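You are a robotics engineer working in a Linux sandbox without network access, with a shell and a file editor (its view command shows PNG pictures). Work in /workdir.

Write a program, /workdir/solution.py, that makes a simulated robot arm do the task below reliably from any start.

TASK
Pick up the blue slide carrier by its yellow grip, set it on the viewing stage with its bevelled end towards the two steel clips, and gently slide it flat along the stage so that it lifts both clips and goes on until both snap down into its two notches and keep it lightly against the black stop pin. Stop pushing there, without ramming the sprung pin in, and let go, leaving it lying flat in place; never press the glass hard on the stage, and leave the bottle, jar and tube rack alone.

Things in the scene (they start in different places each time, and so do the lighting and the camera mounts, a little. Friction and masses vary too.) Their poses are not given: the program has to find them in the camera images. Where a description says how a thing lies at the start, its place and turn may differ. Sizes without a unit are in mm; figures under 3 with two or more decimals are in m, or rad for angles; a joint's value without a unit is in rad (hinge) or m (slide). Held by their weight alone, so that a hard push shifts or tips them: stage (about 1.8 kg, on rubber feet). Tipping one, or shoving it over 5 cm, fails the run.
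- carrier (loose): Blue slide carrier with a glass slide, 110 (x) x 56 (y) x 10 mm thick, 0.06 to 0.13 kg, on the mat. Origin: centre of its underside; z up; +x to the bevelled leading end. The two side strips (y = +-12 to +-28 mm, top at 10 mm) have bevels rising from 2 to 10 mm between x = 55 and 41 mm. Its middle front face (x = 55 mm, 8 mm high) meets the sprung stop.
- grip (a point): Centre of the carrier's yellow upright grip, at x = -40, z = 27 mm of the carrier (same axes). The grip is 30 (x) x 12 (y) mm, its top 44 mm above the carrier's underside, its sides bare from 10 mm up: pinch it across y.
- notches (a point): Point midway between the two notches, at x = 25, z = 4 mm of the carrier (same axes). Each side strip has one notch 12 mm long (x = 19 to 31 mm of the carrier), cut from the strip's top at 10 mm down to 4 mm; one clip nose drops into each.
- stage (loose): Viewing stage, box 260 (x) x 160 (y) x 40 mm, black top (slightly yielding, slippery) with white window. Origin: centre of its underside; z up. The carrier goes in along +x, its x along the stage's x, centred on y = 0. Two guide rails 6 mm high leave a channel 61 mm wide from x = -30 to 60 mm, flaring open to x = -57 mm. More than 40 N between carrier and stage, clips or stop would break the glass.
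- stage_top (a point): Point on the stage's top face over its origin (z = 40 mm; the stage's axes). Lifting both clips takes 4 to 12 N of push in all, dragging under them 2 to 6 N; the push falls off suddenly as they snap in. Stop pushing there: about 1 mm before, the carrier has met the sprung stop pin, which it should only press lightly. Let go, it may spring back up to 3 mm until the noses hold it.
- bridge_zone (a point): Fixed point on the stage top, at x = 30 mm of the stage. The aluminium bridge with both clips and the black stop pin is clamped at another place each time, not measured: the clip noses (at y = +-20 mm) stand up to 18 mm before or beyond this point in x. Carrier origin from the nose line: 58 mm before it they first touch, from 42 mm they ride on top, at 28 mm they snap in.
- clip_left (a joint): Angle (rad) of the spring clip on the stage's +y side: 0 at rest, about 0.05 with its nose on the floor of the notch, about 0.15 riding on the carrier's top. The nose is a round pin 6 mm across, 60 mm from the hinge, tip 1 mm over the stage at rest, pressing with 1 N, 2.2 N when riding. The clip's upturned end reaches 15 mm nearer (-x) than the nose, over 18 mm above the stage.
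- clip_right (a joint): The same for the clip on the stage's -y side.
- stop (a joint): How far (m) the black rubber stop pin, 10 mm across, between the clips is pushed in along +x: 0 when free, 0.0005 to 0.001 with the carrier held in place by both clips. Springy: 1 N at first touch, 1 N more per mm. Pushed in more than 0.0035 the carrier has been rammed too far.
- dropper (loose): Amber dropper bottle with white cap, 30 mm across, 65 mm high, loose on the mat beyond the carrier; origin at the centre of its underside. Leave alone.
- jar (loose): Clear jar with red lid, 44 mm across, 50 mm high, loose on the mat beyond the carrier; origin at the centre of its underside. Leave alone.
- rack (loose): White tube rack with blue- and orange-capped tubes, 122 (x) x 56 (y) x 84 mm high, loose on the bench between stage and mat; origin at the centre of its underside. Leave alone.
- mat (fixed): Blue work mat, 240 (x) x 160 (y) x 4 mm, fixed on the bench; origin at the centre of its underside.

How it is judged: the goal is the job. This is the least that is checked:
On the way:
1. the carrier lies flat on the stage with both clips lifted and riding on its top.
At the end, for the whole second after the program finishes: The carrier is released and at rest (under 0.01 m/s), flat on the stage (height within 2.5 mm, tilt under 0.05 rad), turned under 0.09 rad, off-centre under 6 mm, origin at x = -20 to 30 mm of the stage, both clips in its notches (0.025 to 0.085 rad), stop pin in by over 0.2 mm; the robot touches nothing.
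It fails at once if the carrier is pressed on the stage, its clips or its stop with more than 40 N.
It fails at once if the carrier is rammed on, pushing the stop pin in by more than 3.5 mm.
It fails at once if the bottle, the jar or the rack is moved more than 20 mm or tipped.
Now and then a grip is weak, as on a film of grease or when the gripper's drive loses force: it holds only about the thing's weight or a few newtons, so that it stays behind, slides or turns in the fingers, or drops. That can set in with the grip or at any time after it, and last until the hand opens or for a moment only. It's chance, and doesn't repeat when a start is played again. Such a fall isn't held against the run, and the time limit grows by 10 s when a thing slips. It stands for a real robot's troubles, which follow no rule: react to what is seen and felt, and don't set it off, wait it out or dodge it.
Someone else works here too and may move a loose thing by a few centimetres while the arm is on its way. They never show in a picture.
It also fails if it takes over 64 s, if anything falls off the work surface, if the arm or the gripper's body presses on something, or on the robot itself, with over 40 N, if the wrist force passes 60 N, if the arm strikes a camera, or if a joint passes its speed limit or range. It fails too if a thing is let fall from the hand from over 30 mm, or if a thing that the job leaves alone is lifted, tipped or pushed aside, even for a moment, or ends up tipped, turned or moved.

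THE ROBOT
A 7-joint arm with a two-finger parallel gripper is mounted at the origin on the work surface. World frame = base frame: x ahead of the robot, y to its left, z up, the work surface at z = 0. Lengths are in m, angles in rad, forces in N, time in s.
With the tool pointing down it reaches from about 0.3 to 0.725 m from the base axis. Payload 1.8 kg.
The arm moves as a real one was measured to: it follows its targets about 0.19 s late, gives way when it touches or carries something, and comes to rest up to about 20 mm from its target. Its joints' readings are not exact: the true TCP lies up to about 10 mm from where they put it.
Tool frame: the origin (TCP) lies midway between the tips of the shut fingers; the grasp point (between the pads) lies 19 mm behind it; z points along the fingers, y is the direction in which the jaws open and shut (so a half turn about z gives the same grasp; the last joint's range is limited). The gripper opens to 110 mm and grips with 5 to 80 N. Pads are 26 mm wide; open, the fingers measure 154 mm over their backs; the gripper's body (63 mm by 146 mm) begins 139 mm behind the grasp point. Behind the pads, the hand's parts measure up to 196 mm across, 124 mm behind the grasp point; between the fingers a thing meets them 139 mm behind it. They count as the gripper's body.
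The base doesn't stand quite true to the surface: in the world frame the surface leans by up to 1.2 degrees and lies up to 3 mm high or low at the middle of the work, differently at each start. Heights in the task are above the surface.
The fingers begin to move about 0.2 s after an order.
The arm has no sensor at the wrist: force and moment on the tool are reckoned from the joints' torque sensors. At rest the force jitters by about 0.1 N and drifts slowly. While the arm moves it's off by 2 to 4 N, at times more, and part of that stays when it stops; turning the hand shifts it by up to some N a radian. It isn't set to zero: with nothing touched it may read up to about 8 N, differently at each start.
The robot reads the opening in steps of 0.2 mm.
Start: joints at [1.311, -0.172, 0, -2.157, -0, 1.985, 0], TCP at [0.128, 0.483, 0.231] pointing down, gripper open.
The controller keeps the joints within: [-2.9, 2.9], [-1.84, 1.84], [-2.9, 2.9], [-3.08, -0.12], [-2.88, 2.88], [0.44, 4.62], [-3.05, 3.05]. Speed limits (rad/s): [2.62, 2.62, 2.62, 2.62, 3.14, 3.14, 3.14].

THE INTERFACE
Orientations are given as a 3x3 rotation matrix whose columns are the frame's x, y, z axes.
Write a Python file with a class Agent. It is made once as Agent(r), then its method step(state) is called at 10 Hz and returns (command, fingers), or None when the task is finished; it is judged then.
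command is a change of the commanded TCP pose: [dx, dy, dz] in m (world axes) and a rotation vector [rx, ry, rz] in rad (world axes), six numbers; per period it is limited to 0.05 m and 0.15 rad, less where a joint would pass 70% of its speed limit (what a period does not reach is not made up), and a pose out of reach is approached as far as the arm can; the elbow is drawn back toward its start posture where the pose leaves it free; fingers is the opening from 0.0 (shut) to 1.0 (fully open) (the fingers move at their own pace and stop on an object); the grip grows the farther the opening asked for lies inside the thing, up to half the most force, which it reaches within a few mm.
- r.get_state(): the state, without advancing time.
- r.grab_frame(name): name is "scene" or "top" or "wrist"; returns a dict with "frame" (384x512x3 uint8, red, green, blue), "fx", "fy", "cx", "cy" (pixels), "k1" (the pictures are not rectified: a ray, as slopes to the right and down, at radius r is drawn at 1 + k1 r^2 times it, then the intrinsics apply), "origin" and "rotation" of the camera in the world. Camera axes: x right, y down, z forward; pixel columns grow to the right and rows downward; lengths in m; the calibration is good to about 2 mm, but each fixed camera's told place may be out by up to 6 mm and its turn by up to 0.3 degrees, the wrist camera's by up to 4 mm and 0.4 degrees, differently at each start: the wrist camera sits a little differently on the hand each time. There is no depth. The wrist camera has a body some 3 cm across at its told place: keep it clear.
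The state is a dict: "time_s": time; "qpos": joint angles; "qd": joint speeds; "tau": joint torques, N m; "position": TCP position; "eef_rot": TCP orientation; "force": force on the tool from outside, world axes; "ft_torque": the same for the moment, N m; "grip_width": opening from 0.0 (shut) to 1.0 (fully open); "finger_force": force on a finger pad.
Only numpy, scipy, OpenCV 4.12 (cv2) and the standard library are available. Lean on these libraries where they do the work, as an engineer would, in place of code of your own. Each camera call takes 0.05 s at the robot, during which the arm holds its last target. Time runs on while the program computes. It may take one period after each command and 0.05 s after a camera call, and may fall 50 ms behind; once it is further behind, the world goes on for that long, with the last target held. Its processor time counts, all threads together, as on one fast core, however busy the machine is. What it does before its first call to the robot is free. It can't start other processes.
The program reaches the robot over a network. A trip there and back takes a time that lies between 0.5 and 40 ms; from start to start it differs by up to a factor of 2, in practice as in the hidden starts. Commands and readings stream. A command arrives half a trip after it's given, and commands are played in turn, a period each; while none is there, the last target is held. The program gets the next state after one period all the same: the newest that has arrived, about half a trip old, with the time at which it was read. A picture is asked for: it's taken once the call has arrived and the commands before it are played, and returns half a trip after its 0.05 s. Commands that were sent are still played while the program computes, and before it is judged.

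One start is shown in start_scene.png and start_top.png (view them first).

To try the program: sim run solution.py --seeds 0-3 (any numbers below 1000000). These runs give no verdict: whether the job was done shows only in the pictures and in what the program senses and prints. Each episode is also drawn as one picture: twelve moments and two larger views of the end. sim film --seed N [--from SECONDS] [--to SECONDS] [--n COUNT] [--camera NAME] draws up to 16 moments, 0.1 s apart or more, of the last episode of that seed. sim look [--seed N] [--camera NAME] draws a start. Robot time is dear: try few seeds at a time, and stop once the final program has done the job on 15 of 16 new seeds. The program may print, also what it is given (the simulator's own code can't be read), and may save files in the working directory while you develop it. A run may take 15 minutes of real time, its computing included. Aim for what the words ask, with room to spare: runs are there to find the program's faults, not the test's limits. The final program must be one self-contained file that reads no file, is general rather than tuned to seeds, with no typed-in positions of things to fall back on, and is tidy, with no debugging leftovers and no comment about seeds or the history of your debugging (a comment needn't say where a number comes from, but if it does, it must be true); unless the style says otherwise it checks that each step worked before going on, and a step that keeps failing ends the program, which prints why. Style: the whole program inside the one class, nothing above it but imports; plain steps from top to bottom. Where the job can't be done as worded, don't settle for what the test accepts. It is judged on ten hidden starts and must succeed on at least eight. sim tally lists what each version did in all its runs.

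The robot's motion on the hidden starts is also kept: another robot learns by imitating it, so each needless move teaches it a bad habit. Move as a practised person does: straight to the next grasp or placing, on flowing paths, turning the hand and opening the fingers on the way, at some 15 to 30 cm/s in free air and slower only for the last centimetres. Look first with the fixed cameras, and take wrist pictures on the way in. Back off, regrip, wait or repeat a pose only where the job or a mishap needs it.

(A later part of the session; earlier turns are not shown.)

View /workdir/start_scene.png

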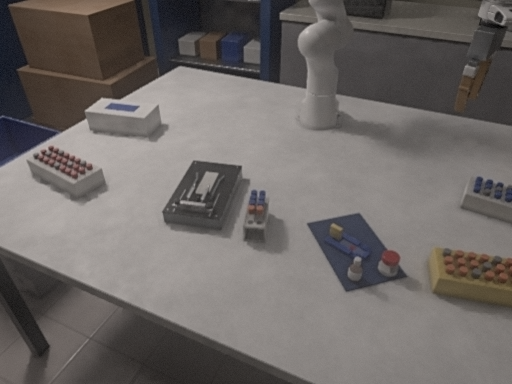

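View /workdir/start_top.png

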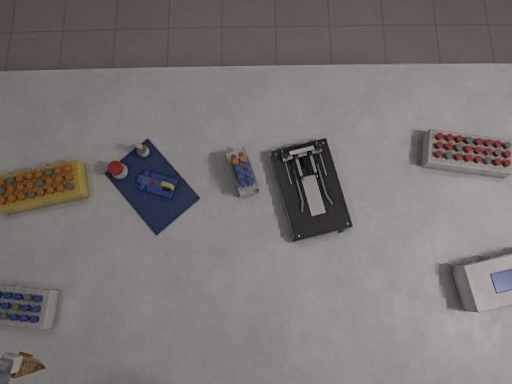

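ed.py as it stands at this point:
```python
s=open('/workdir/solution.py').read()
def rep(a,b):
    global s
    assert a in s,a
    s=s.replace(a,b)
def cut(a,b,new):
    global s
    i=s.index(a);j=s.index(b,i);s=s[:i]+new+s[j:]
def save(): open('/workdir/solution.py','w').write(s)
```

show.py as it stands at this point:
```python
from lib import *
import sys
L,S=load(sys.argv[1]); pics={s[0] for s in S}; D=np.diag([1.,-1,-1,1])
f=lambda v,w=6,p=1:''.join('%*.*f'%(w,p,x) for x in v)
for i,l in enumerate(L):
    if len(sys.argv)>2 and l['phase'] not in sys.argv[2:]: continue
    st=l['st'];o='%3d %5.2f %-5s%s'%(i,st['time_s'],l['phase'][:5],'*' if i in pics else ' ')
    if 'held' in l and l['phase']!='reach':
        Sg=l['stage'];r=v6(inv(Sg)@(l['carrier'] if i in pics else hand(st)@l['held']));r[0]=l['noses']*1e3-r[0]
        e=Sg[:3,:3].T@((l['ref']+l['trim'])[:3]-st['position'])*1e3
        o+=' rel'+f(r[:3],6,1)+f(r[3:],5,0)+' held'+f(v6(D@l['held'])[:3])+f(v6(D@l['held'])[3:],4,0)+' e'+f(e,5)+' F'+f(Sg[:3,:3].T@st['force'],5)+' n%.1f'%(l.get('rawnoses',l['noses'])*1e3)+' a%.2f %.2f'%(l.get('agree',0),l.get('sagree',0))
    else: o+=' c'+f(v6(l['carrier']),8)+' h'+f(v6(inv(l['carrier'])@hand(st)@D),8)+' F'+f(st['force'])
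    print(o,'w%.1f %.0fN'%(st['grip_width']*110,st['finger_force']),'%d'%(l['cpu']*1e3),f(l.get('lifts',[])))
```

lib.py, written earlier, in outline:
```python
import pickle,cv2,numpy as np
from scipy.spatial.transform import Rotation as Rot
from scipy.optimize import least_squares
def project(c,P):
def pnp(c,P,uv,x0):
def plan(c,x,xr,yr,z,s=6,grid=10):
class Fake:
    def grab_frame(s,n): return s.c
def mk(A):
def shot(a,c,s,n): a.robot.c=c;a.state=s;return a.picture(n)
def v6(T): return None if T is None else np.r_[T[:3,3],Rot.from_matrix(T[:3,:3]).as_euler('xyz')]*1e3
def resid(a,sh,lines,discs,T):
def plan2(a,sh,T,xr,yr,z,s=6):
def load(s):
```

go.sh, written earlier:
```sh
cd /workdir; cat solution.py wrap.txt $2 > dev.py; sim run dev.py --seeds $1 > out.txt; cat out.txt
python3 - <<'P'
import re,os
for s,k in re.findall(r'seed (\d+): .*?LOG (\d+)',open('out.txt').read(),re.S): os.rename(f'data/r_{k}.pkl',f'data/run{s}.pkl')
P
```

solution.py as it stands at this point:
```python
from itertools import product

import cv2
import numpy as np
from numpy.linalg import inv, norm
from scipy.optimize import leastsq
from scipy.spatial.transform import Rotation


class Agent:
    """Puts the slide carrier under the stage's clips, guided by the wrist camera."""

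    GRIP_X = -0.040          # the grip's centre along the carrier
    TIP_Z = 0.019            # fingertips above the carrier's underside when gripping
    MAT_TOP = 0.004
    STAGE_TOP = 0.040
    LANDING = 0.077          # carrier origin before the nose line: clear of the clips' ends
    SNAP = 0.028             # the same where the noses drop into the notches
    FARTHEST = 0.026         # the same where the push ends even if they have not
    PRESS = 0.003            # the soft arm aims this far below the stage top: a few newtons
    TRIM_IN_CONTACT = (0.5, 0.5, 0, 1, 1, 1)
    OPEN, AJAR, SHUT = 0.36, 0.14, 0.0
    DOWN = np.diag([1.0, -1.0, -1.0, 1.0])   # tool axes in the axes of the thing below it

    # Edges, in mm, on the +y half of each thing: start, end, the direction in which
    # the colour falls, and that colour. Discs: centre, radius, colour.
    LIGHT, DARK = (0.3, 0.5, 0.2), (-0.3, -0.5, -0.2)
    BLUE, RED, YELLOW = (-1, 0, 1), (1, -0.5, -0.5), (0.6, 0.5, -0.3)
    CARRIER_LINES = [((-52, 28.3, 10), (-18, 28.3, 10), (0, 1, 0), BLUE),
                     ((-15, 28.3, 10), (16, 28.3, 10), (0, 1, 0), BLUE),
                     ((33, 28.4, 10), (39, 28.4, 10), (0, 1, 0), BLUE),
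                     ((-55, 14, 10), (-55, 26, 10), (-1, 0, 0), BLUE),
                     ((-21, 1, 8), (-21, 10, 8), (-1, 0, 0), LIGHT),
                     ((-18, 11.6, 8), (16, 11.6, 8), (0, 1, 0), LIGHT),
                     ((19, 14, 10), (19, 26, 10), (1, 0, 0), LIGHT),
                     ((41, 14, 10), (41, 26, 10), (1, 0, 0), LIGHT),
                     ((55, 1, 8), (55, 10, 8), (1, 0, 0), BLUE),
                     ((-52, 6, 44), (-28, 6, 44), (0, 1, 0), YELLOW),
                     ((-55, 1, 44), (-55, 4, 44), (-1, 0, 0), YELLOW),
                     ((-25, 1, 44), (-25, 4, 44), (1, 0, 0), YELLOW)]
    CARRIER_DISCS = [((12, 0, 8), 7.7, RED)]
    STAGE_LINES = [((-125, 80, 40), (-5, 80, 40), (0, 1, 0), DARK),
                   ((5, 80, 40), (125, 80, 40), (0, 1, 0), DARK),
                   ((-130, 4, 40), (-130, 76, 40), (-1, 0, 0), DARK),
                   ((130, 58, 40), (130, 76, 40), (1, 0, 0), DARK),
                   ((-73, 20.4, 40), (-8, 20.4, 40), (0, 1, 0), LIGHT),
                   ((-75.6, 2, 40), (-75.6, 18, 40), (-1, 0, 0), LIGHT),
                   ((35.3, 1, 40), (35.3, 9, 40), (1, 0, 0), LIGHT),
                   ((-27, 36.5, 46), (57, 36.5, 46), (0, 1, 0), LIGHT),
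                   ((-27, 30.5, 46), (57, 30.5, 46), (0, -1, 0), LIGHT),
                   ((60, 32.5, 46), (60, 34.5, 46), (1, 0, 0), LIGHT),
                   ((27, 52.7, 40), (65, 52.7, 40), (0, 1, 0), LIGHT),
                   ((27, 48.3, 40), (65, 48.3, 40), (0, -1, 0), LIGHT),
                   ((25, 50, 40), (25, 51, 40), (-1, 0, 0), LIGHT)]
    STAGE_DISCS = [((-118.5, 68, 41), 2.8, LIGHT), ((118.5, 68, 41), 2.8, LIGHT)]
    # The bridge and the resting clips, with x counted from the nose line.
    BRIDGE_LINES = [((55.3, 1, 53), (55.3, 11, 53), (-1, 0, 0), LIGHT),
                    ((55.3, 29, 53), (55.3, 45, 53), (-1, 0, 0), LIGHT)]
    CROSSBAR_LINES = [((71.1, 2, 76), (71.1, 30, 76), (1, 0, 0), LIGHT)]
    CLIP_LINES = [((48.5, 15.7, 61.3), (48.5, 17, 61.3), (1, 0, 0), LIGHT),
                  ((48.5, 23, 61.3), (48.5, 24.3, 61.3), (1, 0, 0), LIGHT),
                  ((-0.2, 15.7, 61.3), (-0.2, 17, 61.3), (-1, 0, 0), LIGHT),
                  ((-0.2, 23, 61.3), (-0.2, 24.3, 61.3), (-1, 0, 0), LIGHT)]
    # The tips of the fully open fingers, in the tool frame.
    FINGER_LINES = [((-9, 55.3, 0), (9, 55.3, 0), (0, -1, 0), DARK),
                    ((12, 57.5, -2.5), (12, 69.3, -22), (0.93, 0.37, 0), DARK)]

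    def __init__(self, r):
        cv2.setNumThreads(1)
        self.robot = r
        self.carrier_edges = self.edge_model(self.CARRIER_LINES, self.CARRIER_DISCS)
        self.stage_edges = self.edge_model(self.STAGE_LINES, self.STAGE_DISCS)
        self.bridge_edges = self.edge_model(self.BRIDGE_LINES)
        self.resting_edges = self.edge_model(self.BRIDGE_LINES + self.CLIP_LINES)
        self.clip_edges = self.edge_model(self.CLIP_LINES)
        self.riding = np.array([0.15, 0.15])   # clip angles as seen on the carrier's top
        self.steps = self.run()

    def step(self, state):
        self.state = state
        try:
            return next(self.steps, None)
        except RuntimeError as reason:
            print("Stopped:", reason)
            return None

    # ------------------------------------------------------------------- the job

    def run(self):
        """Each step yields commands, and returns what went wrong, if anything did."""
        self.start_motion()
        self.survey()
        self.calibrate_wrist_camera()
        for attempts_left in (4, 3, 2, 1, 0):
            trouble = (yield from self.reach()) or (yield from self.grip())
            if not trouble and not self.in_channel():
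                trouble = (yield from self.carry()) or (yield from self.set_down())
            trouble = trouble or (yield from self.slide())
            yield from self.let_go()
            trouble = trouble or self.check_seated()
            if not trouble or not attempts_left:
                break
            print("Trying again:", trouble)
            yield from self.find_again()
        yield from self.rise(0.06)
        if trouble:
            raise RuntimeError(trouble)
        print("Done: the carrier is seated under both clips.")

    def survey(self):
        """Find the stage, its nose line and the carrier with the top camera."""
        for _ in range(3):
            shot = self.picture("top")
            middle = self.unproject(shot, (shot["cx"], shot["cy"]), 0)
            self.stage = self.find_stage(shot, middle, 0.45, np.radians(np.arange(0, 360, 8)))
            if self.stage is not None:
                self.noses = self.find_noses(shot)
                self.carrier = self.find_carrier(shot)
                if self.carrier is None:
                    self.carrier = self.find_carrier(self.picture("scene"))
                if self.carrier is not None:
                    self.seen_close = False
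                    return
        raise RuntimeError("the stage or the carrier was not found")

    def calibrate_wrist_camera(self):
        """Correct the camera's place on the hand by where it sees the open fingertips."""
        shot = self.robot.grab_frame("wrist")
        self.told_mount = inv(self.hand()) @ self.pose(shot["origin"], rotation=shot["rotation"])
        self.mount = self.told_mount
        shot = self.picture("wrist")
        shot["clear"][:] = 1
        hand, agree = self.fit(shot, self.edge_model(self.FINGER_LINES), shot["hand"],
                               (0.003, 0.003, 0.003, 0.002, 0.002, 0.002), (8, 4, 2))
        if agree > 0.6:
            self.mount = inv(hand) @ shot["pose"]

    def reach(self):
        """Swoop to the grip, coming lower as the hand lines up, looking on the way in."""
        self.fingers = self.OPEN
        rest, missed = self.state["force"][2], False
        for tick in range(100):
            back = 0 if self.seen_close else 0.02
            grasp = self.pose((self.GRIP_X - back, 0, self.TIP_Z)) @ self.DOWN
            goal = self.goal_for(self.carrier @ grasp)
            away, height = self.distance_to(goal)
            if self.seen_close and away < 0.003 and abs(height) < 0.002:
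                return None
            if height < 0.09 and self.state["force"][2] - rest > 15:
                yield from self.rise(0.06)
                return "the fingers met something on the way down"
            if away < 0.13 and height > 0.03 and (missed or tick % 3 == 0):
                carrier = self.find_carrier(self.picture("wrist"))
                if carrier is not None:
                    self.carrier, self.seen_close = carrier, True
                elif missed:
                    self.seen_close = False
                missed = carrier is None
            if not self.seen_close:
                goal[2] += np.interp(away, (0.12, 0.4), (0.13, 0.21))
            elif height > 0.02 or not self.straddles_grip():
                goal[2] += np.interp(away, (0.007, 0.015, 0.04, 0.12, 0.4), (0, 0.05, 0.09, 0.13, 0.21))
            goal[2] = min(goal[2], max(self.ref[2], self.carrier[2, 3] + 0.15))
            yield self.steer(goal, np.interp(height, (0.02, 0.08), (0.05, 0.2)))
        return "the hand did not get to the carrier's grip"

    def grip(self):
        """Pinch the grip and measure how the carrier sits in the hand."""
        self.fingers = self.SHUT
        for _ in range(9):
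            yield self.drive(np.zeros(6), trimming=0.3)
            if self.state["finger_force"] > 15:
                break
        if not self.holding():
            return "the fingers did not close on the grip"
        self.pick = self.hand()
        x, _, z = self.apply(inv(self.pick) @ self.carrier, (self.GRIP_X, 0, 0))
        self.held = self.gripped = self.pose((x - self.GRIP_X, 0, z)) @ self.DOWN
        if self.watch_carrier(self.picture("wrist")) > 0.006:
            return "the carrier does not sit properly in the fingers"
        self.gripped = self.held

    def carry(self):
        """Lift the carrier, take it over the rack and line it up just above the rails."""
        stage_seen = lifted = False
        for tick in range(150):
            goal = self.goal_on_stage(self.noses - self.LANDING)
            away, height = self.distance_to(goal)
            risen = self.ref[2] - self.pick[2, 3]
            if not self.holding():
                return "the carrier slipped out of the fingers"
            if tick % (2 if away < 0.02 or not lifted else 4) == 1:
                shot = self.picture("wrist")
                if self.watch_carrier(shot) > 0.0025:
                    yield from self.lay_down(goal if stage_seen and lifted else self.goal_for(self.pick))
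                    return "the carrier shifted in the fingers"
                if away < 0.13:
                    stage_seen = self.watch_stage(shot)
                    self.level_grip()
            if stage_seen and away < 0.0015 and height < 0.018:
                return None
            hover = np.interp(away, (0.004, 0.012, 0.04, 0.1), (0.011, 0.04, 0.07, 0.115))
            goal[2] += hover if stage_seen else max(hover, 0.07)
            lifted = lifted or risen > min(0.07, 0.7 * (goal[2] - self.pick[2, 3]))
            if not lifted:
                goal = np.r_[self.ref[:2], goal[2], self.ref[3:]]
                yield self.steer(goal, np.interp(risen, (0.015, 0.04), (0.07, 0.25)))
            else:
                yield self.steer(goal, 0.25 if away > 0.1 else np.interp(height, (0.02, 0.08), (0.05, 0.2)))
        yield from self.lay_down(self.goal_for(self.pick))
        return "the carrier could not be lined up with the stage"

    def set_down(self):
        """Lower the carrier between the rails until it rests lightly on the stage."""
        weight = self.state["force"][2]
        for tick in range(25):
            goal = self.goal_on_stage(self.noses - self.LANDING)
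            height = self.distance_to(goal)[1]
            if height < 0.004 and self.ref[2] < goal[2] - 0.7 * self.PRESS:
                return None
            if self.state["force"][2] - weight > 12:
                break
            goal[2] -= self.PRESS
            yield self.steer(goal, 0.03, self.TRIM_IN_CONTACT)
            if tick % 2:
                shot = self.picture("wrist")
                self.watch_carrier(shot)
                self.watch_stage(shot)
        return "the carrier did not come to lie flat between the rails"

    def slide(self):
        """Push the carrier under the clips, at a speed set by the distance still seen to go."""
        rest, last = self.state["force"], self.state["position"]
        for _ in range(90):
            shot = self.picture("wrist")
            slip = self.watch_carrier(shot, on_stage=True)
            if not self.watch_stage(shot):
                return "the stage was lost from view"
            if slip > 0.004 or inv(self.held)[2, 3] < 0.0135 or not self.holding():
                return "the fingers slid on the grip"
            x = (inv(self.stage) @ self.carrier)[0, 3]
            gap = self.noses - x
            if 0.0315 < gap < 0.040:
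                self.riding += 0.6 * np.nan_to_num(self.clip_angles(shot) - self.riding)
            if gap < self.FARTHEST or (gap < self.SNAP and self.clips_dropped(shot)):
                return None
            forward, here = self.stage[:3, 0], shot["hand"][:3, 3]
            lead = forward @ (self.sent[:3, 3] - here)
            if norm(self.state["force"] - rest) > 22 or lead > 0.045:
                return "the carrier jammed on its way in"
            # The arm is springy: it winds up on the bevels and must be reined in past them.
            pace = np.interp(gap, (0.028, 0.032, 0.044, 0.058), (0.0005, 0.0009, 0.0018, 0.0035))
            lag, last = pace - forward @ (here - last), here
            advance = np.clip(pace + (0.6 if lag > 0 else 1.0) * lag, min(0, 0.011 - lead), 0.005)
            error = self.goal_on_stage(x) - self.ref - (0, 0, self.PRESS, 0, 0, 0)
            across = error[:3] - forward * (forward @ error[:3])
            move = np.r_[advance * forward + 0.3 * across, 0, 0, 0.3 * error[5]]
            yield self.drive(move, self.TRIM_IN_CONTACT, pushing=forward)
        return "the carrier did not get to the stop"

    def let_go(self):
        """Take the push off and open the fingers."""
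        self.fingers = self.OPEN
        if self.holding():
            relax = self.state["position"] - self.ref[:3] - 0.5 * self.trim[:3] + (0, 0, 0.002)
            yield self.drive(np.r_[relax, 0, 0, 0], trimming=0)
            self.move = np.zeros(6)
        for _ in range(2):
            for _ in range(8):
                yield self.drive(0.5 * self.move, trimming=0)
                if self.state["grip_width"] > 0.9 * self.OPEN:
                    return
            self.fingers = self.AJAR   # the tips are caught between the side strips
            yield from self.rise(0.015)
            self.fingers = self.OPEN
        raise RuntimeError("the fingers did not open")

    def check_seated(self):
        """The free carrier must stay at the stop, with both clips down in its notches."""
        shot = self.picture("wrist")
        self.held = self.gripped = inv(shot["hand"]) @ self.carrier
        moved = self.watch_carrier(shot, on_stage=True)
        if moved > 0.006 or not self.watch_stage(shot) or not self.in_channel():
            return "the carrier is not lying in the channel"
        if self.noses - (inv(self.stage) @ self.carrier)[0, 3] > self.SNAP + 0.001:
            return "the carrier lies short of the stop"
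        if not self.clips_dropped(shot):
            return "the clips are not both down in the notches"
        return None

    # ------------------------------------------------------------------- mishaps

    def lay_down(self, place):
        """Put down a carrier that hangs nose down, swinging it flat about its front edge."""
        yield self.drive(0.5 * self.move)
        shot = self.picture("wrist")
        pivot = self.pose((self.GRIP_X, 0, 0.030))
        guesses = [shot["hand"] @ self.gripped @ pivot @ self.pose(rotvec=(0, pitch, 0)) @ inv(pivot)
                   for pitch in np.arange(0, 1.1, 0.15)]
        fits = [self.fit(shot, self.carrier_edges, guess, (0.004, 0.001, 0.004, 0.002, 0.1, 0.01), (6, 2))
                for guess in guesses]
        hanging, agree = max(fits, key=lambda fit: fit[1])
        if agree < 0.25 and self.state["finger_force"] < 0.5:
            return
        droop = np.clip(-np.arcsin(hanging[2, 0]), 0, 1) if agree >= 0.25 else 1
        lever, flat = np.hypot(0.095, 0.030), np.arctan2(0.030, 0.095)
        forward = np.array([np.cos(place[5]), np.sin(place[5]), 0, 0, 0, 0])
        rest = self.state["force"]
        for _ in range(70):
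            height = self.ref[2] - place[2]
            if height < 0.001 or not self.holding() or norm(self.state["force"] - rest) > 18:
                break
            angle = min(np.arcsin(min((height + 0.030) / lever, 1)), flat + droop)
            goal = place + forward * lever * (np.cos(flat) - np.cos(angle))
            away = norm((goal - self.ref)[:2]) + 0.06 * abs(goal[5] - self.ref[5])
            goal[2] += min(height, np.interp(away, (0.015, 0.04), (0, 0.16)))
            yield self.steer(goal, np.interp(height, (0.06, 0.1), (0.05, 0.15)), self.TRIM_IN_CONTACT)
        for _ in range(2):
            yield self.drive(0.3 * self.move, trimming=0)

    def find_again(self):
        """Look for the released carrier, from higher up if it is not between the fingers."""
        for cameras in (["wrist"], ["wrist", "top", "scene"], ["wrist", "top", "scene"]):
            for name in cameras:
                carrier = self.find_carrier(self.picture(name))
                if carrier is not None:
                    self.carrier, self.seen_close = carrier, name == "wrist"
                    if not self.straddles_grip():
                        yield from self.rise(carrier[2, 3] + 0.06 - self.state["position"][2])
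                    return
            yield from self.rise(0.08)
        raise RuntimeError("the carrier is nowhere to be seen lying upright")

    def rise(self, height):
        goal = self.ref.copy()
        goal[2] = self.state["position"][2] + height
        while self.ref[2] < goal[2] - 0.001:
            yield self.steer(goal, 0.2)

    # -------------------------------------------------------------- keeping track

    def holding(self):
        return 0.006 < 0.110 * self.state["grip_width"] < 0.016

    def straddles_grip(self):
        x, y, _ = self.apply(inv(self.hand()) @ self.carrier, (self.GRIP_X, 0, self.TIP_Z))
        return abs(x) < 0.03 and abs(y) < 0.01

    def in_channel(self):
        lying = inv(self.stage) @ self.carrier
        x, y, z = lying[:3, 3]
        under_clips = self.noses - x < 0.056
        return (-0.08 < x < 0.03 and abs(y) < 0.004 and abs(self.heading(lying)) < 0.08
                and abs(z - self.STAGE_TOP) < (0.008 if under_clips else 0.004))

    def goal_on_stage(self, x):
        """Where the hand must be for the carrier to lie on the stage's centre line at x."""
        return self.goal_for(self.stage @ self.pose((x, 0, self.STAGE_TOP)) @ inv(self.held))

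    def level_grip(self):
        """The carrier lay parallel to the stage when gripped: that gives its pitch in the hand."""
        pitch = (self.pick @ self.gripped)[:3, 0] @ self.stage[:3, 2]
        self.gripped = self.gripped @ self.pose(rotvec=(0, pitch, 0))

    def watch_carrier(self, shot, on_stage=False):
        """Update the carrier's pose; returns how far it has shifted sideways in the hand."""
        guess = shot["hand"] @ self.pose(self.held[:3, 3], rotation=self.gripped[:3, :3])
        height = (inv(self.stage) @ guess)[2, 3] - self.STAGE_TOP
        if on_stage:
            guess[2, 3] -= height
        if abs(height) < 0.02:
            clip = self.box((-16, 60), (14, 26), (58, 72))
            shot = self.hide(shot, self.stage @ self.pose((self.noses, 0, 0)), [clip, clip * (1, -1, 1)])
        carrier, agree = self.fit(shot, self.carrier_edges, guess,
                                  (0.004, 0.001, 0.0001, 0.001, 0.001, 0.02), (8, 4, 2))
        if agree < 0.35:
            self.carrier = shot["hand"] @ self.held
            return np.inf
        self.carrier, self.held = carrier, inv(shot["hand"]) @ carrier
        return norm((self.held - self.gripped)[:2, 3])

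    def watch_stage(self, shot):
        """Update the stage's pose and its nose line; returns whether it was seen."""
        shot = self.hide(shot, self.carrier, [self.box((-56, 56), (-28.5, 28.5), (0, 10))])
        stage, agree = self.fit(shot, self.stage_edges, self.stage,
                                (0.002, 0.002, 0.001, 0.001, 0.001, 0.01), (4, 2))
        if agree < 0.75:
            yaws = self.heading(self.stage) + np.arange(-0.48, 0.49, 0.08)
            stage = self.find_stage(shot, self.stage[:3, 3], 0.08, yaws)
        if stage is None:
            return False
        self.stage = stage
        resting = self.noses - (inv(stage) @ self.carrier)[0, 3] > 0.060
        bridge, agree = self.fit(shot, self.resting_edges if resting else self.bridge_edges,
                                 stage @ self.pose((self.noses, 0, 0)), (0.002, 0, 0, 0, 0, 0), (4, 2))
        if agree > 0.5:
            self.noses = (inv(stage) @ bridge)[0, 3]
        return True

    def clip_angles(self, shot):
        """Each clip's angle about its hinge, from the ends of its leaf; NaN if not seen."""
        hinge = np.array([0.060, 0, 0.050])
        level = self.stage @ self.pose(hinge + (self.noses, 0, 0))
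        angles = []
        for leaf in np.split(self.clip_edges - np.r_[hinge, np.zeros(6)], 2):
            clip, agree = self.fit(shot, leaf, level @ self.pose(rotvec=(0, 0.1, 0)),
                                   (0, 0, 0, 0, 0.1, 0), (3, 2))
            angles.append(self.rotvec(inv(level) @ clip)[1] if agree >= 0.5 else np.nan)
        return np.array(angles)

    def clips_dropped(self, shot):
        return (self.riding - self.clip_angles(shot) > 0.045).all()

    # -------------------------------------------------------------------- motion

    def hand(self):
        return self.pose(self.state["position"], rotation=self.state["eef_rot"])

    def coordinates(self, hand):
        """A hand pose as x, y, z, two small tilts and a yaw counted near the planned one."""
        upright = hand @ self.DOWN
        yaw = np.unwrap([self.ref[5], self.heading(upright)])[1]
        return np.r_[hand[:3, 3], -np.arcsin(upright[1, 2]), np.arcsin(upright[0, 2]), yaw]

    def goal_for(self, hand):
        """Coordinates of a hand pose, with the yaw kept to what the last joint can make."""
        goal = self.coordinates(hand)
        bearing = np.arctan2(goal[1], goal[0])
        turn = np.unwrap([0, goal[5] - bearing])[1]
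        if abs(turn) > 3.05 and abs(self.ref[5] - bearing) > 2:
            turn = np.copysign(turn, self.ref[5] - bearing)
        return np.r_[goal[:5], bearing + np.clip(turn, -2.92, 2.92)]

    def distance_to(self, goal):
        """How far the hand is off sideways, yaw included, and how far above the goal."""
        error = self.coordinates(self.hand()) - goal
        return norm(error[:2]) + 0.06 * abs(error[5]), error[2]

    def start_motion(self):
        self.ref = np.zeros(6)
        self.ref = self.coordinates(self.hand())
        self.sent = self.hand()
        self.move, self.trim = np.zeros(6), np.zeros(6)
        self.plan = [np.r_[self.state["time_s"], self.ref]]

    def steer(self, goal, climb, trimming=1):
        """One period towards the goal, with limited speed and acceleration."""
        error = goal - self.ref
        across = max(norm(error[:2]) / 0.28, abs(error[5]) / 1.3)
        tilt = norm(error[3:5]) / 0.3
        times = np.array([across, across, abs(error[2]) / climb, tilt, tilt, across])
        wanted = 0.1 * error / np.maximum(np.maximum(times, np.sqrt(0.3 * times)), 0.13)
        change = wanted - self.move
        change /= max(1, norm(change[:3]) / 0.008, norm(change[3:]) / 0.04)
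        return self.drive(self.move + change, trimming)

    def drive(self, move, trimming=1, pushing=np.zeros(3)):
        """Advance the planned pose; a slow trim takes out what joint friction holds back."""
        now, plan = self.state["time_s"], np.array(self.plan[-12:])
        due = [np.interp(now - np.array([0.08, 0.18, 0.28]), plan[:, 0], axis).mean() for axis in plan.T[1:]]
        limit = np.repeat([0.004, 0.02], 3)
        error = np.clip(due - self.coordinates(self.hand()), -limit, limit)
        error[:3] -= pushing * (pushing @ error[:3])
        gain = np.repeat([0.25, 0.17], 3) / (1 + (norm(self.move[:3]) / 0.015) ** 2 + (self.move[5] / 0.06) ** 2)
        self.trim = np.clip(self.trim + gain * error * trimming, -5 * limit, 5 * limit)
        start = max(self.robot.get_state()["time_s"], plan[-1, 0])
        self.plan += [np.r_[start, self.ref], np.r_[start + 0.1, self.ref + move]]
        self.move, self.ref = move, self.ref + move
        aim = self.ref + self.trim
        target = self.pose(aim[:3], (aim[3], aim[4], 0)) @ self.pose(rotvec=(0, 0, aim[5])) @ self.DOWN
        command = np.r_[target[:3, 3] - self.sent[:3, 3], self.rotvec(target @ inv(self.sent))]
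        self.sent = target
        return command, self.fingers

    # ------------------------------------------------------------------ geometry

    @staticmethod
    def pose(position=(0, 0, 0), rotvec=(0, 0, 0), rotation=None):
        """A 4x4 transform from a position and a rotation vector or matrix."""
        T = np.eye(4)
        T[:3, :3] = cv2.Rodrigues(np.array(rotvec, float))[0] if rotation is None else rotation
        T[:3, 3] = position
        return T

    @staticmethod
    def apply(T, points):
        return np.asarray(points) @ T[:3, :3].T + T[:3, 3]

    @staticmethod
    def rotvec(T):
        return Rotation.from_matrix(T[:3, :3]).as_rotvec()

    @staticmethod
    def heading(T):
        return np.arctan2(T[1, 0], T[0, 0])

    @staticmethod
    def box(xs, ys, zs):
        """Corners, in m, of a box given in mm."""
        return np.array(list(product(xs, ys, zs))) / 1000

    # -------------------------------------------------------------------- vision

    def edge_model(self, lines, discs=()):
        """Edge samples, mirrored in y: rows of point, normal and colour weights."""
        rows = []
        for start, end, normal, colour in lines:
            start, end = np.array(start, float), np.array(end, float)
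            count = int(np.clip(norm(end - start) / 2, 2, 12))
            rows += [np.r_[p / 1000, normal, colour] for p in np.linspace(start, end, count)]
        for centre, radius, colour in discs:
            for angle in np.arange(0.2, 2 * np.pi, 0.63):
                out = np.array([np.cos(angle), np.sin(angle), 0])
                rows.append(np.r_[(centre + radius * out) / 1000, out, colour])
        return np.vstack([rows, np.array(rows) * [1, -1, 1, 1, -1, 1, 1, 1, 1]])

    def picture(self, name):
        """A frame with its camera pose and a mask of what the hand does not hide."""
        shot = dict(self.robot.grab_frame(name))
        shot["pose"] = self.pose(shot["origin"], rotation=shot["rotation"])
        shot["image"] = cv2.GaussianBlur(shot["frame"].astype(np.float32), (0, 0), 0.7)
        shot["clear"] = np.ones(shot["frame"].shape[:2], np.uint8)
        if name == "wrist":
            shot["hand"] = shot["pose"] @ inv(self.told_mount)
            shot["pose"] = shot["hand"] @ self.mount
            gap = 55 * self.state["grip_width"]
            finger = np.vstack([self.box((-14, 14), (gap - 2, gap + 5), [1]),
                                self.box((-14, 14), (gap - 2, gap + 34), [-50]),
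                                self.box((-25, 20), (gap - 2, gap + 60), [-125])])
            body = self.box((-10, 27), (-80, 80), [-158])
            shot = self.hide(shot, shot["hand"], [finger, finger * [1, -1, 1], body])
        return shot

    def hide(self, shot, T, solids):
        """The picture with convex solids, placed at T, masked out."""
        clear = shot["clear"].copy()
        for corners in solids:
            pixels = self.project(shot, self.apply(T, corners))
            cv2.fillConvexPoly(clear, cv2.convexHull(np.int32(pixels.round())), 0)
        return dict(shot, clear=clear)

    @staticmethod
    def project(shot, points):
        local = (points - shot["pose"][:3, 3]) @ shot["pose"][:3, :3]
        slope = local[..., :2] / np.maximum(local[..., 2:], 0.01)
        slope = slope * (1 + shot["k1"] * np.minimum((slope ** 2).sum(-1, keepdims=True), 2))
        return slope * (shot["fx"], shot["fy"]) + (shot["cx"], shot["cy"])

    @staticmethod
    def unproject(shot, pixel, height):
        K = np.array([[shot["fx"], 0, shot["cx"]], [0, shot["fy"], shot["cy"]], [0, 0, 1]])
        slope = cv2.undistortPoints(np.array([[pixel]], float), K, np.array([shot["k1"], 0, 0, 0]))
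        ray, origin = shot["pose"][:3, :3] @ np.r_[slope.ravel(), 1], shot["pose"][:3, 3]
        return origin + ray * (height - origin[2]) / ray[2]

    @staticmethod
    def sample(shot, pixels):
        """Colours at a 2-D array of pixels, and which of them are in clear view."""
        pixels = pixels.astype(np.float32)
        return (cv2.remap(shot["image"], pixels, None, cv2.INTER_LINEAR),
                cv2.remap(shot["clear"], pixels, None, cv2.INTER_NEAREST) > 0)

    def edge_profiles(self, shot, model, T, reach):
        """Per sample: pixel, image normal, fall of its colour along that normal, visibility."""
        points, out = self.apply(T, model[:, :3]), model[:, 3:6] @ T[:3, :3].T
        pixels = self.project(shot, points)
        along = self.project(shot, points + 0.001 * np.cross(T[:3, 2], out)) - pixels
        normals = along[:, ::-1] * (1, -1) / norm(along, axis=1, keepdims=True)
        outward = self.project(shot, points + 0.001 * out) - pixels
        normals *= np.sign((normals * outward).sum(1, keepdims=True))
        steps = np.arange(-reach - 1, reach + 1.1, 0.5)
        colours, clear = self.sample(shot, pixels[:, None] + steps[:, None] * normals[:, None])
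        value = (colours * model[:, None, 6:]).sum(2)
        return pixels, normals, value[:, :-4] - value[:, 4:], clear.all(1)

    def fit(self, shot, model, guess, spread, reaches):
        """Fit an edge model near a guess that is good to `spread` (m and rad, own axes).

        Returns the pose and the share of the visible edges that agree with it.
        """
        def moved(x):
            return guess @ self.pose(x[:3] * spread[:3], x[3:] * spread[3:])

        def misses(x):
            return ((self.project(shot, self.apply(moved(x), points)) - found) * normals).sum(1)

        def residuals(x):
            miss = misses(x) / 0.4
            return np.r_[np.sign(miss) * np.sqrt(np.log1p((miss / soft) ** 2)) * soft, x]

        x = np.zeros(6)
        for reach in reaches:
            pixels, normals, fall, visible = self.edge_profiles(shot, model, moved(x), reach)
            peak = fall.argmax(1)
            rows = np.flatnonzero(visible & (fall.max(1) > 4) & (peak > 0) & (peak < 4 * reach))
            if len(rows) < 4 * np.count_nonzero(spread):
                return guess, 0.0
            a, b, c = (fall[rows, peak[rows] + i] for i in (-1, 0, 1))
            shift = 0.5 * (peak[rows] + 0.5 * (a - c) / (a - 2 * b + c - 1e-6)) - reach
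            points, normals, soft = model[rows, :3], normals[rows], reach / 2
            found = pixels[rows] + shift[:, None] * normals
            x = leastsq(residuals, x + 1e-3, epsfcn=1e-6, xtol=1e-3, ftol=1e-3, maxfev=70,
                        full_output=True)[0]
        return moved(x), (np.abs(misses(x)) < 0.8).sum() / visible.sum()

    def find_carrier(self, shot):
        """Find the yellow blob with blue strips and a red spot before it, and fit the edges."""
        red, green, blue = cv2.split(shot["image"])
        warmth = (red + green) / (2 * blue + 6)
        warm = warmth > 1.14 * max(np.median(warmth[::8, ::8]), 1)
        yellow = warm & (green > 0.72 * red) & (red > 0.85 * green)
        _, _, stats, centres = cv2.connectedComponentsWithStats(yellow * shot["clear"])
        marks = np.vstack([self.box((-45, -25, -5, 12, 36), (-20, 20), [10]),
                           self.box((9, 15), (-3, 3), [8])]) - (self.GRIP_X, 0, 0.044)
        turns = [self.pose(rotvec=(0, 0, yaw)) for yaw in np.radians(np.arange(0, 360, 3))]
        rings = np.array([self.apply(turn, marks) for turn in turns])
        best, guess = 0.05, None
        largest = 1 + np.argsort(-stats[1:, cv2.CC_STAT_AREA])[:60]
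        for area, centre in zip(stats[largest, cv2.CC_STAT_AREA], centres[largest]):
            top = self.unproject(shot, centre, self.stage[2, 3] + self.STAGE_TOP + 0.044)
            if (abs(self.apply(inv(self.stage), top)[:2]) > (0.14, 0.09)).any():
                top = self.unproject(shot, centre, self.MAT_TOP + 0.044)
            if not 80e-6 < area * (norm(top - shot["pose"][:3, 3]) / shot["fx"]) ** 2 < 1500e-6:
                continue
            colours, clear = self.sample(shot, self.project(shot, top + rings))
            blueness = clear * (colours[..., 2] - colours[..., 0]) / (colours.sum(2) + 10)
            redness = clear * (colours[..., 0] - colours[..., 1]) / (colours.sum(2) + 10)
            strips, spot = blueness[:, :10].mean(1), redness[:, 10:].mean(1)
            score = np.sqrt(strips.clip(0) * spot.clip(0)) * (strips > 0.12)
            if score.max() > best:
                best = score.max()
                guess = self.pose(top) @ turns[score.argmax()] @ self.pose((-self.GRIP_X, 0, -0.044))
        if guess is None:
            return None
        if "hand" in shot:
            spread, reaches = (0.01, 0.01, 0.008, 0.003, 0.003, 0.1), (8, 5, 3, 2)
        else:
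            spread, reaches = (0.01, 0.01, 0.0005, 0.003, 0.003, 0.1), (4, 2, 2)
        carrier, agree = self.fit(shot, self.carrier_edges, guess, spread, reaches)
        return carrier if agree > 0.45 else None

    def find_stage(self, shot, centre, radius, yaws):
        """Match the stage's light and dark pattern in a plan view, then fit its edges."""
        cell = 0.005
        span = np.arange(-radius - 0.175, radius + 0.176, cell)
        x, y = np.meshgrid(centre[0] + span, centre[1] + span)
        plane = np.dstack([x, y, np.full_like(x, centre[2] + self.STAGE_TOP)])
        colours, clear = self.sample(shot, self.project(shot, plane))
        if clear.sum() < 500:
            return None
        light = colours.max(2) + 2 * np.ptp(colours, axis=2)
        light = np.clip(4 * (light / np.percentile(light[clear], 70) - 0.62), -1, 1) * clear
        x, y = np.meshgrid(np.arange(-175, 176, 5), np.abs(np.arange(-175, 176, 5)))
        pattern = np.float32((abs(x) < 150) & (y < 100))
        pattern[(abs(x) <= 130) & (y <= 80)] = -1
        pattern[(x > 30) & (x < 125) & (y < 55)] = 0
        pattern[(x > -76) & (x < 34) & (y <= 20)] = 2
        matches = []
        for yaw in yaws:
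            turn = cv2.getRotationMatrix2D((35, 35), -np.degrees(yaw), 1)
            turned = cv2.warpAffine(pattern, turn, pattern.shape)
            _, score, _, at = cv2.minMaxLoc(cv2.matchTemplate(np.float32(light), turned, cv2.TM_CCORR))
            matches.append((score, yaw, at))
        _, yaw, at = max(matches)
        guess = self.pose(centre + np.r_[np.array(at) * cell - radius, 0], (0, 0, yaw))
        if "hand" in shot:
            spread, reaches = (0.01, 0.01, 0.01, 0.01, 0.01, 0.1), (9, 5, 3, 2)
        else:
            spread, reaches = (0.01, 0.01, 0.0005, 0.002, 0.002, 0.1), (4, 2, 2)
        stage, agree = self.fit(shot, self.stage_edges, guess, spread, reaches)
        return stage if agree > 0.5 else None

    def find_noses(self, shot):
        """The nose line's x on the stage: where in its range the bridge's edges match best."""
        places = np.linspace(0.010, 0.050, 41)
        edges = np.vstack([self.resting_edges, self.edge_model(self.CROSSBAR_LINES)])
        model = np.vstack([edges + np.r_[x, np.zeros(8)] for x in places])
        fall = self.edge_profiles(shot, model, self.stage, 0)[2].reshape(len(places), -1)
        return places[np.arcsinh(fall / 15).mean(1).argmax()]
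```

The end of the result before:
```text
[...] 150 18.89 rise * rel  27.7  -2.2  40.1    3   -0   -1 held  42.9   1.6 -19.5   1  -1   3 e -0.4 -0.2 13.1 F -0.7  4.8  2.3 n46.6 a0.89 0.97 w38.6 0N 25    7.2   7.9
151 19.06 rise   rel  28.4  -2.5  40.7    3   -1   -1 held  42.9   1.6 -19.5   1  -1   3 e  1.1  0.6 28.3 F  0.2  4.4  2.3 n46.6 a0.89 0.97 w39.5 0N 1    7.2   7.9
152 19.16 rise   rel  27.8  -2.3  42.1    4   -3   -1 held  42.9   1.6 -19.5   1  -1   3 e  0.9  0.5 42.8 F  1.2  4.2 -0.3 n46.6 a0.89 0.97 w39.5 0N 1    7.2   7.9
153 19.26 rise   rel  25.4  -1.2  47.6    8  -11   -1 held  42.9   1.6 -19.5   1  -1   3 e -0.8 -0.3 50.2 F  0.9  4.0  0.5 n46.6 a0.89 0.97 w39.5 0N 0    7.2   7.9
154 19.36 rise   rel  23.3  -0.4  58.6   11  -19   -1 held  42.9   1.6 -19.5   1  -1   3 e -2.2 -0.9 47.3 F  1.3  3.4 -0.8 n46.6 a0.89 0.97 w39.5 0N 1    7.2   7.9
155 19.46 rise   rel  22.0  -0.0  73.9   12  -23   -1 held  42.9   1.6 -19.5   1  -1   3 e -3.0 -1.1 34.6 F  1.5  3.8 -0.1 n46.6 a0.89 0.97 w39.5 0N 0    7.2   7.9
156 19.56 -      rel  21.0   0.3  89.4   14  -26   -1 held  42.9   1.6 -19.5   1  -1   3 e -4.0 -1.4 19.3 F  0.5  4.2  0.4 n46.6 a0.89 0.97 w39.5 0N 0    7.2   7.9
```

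```bash
cd /workdir; python3 - <<'E'
from ed import *
rep('''            error = self.goal_on_stage(x) - self.ref - (0, 0, self.PRESS, 0, 0, 0)
''','''            error = self.goal_on_stage(x) - self.ref
            error[2] = here[2] - self.PRESS - self.sent[2, 3]
''')
rep('''self.state["position"] - self.ref[:3] - 0.5 * self.trim[:3] + (0, 0, 0.002)''','''0.75 * (self.state["position"] - self.sent[:3, 3]) + (0, 0, 0.003)''')
rep('''        if self.holding():
            relax''','''        if self.holding() and norm(self.move[:3]) < 0.007:
            relax''')
save()
E
python3 show.py 10 | sed -n '38,54p' | cut -c1-150; python3 - <<'E'
from lib import *
L,S=load(10)
for l in L[36:53]: print(l['phase'],l['ref'][2]*1e3,l['trim']*1e3,l['st']['position'][2]*1e3)
E
```

```text
 37  4.01 reach  c   576.9  -271.4     6.5    -1.5     2.6   554.3 h   -55.4     0.1   119.9     2.3    12.4   -11.4 F  -0.0   2.3   2.7 w39.5 0N 1 
 38  4.11 reach  c   576.9  -271.4     6.5    -1.5     2.6   554.3 h   -49.8    -0.3   109.6     3.0    16.4    -5.3 F   1.5   3.4   2.6 w39.5 0N 1 
 39  4.21 reach* c   577.6  -270.9     7.5    -1.1     3.0   552.0 h   -45.9    -0.1    97.6     2.5    17.7     3.1 F   1.4   4.5   3.1 w39.5 0N 33 
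 40  4.38 reach  c   577.6  -270.9     7.5    -1.1     3.0   552.0 h   -42.4    -1.1    75.6     1.6    18.6     3.5 F   2.3   3.3   2.5 w39.5 0N 1 
 41  4.47 reach  c   577.6  -270.9     7.5    -1.1     3.0   552.0 h   -42.9    -1.8    62.8     1.8    19.5     2.4 F   2.9   3.9   2.8 w39.5 0N 1 
 42  4.58 reach* c   578.4  -269.8     7.3     1.2     2.3   557.6 h   -44.3    -2.4    49.8    -0.6    19.4    -4.5 F  -0.4   3.7   3.3 w39.5 0N 34 
 43  4.74 reach  c   578.4  -269.8     7.3     1.2     2.3   557.6 h   -44.7    -2.2    30.8     1.0    20.1    -5.9 F  -0.0   3.7   0.9 w39.5 0N 1 
 44  4.84 reach  c   578.4  -269.8     7.3     1.2     2.3   557.6 h   -44.4    -2.2    24.7     1.5    19.5    -5.7 F   1.0   3.6   3.6 w39.5 0N 1 
 45  4.94 reach  c   578.4  -269.8     7.3     1.2     2.3   557.6 h   -42.7    -2.0    21.3     2.1    15.0    -5.0 F   0.9   4.8   2.5 w39.5 0N 1 
 46  5.04 grip   c   578.4  -269.8     7.3     1.2     2.3   557.6 h   -40.4    -1.6    19.7     3.1     8.5    -4.3 F   0.8   2.8   2.5 w39.5 0N 1 
 47  5.14 grip   c   578.4  -269.8     7.3     1.2     2.3   557.6 h   -38.3    -1.4    18.6     4.0     2.4    -4.1 F   0.5   2.7   3.5 w39.5 0N 0 
 48  5.24 grip   c   578.4  -269.8     7.3     1.2     2.3   557.6 h   -36.8    -1.3    17.7     5.2    -3.0    -4.4 F  -0.2   3.2   2.3 w39.5 0N 0 
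 49  5.34 grip   c   578.4  -269.8     7.3     1.2     2.3   557.6 h   -35.7    -1.1    16.9     6.8    -7.8    -5.1 F   0.9   3.8   2.4 w16.9 0N 0 
 50  5.44 carry* rel -81.7-372.5   8.1    8   -9  774 held  36.4  -0.0 -16.7   0   0   5 e  0.4 -4.5 10.3 F -0.1  5.1  5.1 n46.0 a0.81 0.97 w9.9 40N 2
 51  5.61 carry* rel -81.6-372.5   8.2    9  -10  778 held  36.4  -0.0 -16.7   0   0   5 e -0.4 -4.7 17.8 F -1.0  4.8  4.7 n46.0 a0.77 0.97 w9.9 40N 1
 52  5.78 carry  rel -81.3-373.4   9.0    7   -8  785 held  36.4  -0.0 -16.7   0   0   5 e -1.0 -3.9 25.8 F -1.8  3.8  1.7 n46.0 a0.77 0.97 w9.9 40N 1
 53  5.88 carry* rel -81.9-374.5  11.2    3   -7  787 held  36.4   0.0 -16.7   0   0   4 e -2.4 -2.8 38.4 F -0.1  4.3 -1.2 n46.0 a0.78 0.97 w9.9 40N 1
reach 107.87025525062286 [ 3.28 -6.43 -1.02 -6.04  1.    6.96] 142.3232184924692
reach 93.51193910173228 [ 3.84 -6.25 -1.2  -5.49 -0.18  7.28] 126.61474822257881
reach 75.32455957281402 [ 4.36 -6.07 -1.35 -4.9  -1.61  7.45] 116.28640783243497
reach 57.165277059901484 [ 4.76 -6.02 -1.45 -4.39 -2.8   7.31] 105.31740066042374
reach 45.16758245325031 [ 4.83 -5.88 -1.62 -3.81 -4.    7.23] 83.28554200759099
reach 36.94704497306912 [ 4.93 -5.51 -1.98 -2.92 -5.88  7.22] 70.47753772063949
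reach 31.828574638832237 [ 5.1  -4.93 -2.09 -1.84 -8.13  7.28] 57.22314338783229
reach 28.82225170340973 [  5.49  -4.17  -1.64  -0.72 -10.92   7.39] 38.23297718902086
reach 26.963433534328246 [  5.89  -3.36  -0.94   0.39 -13.82   7.48] 32.09476847232494
reach 26.534475495309444 [  6.04  -2.74  -0.17   1.15 -16.2    7.69] 28.75437639476979
grip 26.534475495309444 [  5.97  -2.65  -0.04   1.2  -16.66   7.81] 27.107312285751167
grip 26.534475495309444 [  5.81  -2.63   0.06   1.08 -16.87   7.99] 26.031414114111286
grip 26.534475495309444 [  5.55  -2.68   0.17   0.77 -16.88   8.21] 25.108168147486687
grip 26.534475495309444 [  5.25  -2.78   0.34   0.27 -16.73   8.47] 24.277173428320744
carry 33.53447549530945 [  4.25  -3.11   0.94  -1.69 -15.82   9.13] 24.144083421959742
carry 40.534475495309444 [  3.43  -3.34   1.5   -3.53 -14.96   9.09] 24.239013299008565
carry 48.53555778812124 [  2.61  -3.38   2.33  -5.04 -14.23   8.13] 25.036692195221963
```

```bash
cd /workdir; sed -i 's/TIP_Z = 0.019/TIP_Z = 0.020/; s/< 0.0135 or/< 0.013 or/' solution.py; bash go.sh 12-19
cat > summ.py <<'E'
from lib import *
import sys
for s in sys.argv[1:]:
    L,S=load(s);P=lambda p:[l for l in L if l['phase']==p]
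    sl=P('slide')
    if not sl: print(s,'no slide');continue
    R=np.array([v6(inv(l['stage'])@l['carrier']) for l in sl]);q=np.array([l['st']['qpos'] for l in L])
    print(s,'t',[round(P(p)[0]['st']['time_s'],1) for p in('grip','set_down','slide','let_go')],'q7 %.2f'%abs(q[:,6]).max(),'tip %.1f/%.1f x %.1f'%(P('set_down')[0]['held'][2,3]*1e3,inv(sl[-1]['held'])[2,3]*1e3,sl[-1]['held'][0,3]*1e3),'land y %.1f'%R[0,1],'max y,r,p,yaw',abs(R[:,[1,3,4,5]]).max(0).round(1),
     'agree %.2f %.2f %.2f'%(min(l['agree'] for l in P('reach')),min(l['agree'] for l in P('carry')+sl),min(l['sagree'] for l in L)),'nose0 %.1f'%((L[0]['noses']-L[-1]['noses'])*1e3),'cpu %d'%(max(l['cpu'] for l in L[1:])*1e3))
E
python3 summ.py $(seq 12 19)
```

```text
seed 12: ran (17.26 s)
  peaks : {'wrist_N': 9.73, 'joint_speed': 0.27}
    END t15.3 gap 27.7 mingap 27.0 y -0.5 z 40.2 yaw 0.009 nose 43.6 ride [0.161 0.16 ] clips [7.7 8. ]
    Done: the carrier is seated under both clips.
seed 13: ran (17.27 s)
  peaks : {'wrist_N': 11.05, 'joint_speed': 0.35}; upsets: ['stage was moved 32 mm at 6.6 s']
    END t15.3 gap 27.9 mingap 27.1 y -0.6 z 40.3 yaw 0.017 nose 31.5 ride [0.146 0.146] clips [5.5 4.1]
    Done: the carrier is seated under both clips.
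seed 14: ran (14.37 s)
  peaks : {'wrist_N': 7.36, 'joint_speed': 0.21}
    END t12.4 gap 28.0 mingap 27.5 y 0.3 z 40.1 yaw 0.003 nose 27.4 ride [0.139 0.148] clips [4.8 4.9]
    Done: the carrier is seated under both clips.
seed 15: ran (15.92 s)
  peaks : {'wrist_N': 8.68, 'joint_speed': 0.31}
    END t13.9 gap 27.9 mingap 27.3 y 0.1 z 40.4 yaw 0.008 nose 47.1 ride [0.146 0.146] clips [3.8 3.6]
    Done: the carrier is seated under both clips.
seed 16: ran (16.32 s)
  peaks : {'wrist_N': 9.25, 'joint_speed': 0.35}; upsets: ['stage was moved 20 mm at 6.4 s']
    END t14.3 gap 28.0 mingap 27.3 y -0.6 z 40.3 yaw 0.001 nose 26.7 ride [0.147 0.149] clips [4.8 4.5]
    Done: the carrier is seated under both clips.
seed 17: ran (15.67 s)
  peaks : {'wrist_N': 9.33, 'joint_speed': 0.29}
    END t13.7 gap 27.9 mingap 27.7 y -0.4 z 40.2 yaw 0.001 nose 28.3 ride [0.151 0.151] clips [5.6 6.2]
    Done: the carrier is seated under both clips.
seed 18: ran (14.85 s)
  peaks : {'wrist_N': 7.88, 'joint_speed': 0.18}; upsets: ['stage was moved 35 mm at 6.0 s']
    END t12.9 gap 27.6 mingap 27.6 y 0.2 z 40.1 yaw -0.006 nose 12.0 ride [0.136 0.144] clips [7.6 8.1]
    Done: the carrier is seated under both clips.
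seed 19: ran (20.15 s, 0.06 s of it while the program computed)
  peaks : {'wrist_N': 9.59, 'joint_speed': 0.52}
    Trying again: the carrier shifted in the fingers
    END t18.2 gap 27.9 mingap 27.8 y -1.2 z 40.0 yaw -0.000 nose 28.7 ride [0.164 0.162] clips [3.3 6. ]
    Done: the carrier is seated under both clips.
8 run
12 t [4.1, 10.3, 11.0, 14.8] q7 1.77 tip 19.4/18.1 x 37.1 land y -0.7 max y,r,p,yaw [ 1.6  7.9 11.8 11.8] agree 0.77 0.73 0.87 nose0 -0.6 cpu 49
13 t [3.8, 10.1, 10.8, 14.8] q7 2.13 tip 19.4/19.0 x 40.8 land y -0.7 max y,r,p,yaw [1.2 1.3 7.7 7.7] agree 0.71 0.68 0.95 nose0 -0.5 cpu 54
14 t [3.8, 8.2, 9.0, 11.9] q7 0.83 tip 19.5/20.7 x 39.0 land y -0.1 max y,r,p,yaw [ 2.3  8.2 13.5 18.1] agree 0.79 0.68 0.92 nose0 0.6 cpu 61
15 t [4.8, 9.8, 10.5, 13.5] q7 0.82 tip 18.6/16.7 x 38.5 land y -0.3 max y,r,p,yaw [ 2.4 10.3  9.8  9. ] agree 0.55 0.79 0.45 nose0 -1.1 cpu 69
16 t [3.9, 9.5, 10.2, 13.9] q7 1.99 tip 19.8/18.3 x 39.0 land y -0.7 max y,r,p,yaw [ 1.3  3.  10.9  8.6] agree 0.79 0.74 0.91 nose0 0.3 cpu 69
17 t [4.6, 9.4, 10.1, 13.2] q7 0.93 tip 17.8/17.8 x 41.8 land y 0.2 max y,r,p,yaw [ 1.5 11.2 10.9 15.7] agree 0.69 0.68 0.92 nose0 -0.3 cpu 72
18 t [3.5, 8.0, 8.8, 12.4] q7 0.22 tip 19.4/19.5 x 38.6 land y -0.3 max y,r,p,yaw [ 1.   6.4 11.2  3.3] agree 0.83 0.85 0.62 nose0 -1.0 cpu 70
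19 t [4.5, 12.9, 13.8, 6.0] q7 2.15 tip 21.5/24.7 x 36.3 land y 0.1 max y,r,p,yaw [ 1.1  2.2 14.6 10.7] agree 0.65 0.25 0.91 nose0 -1.7 cpu 85
```

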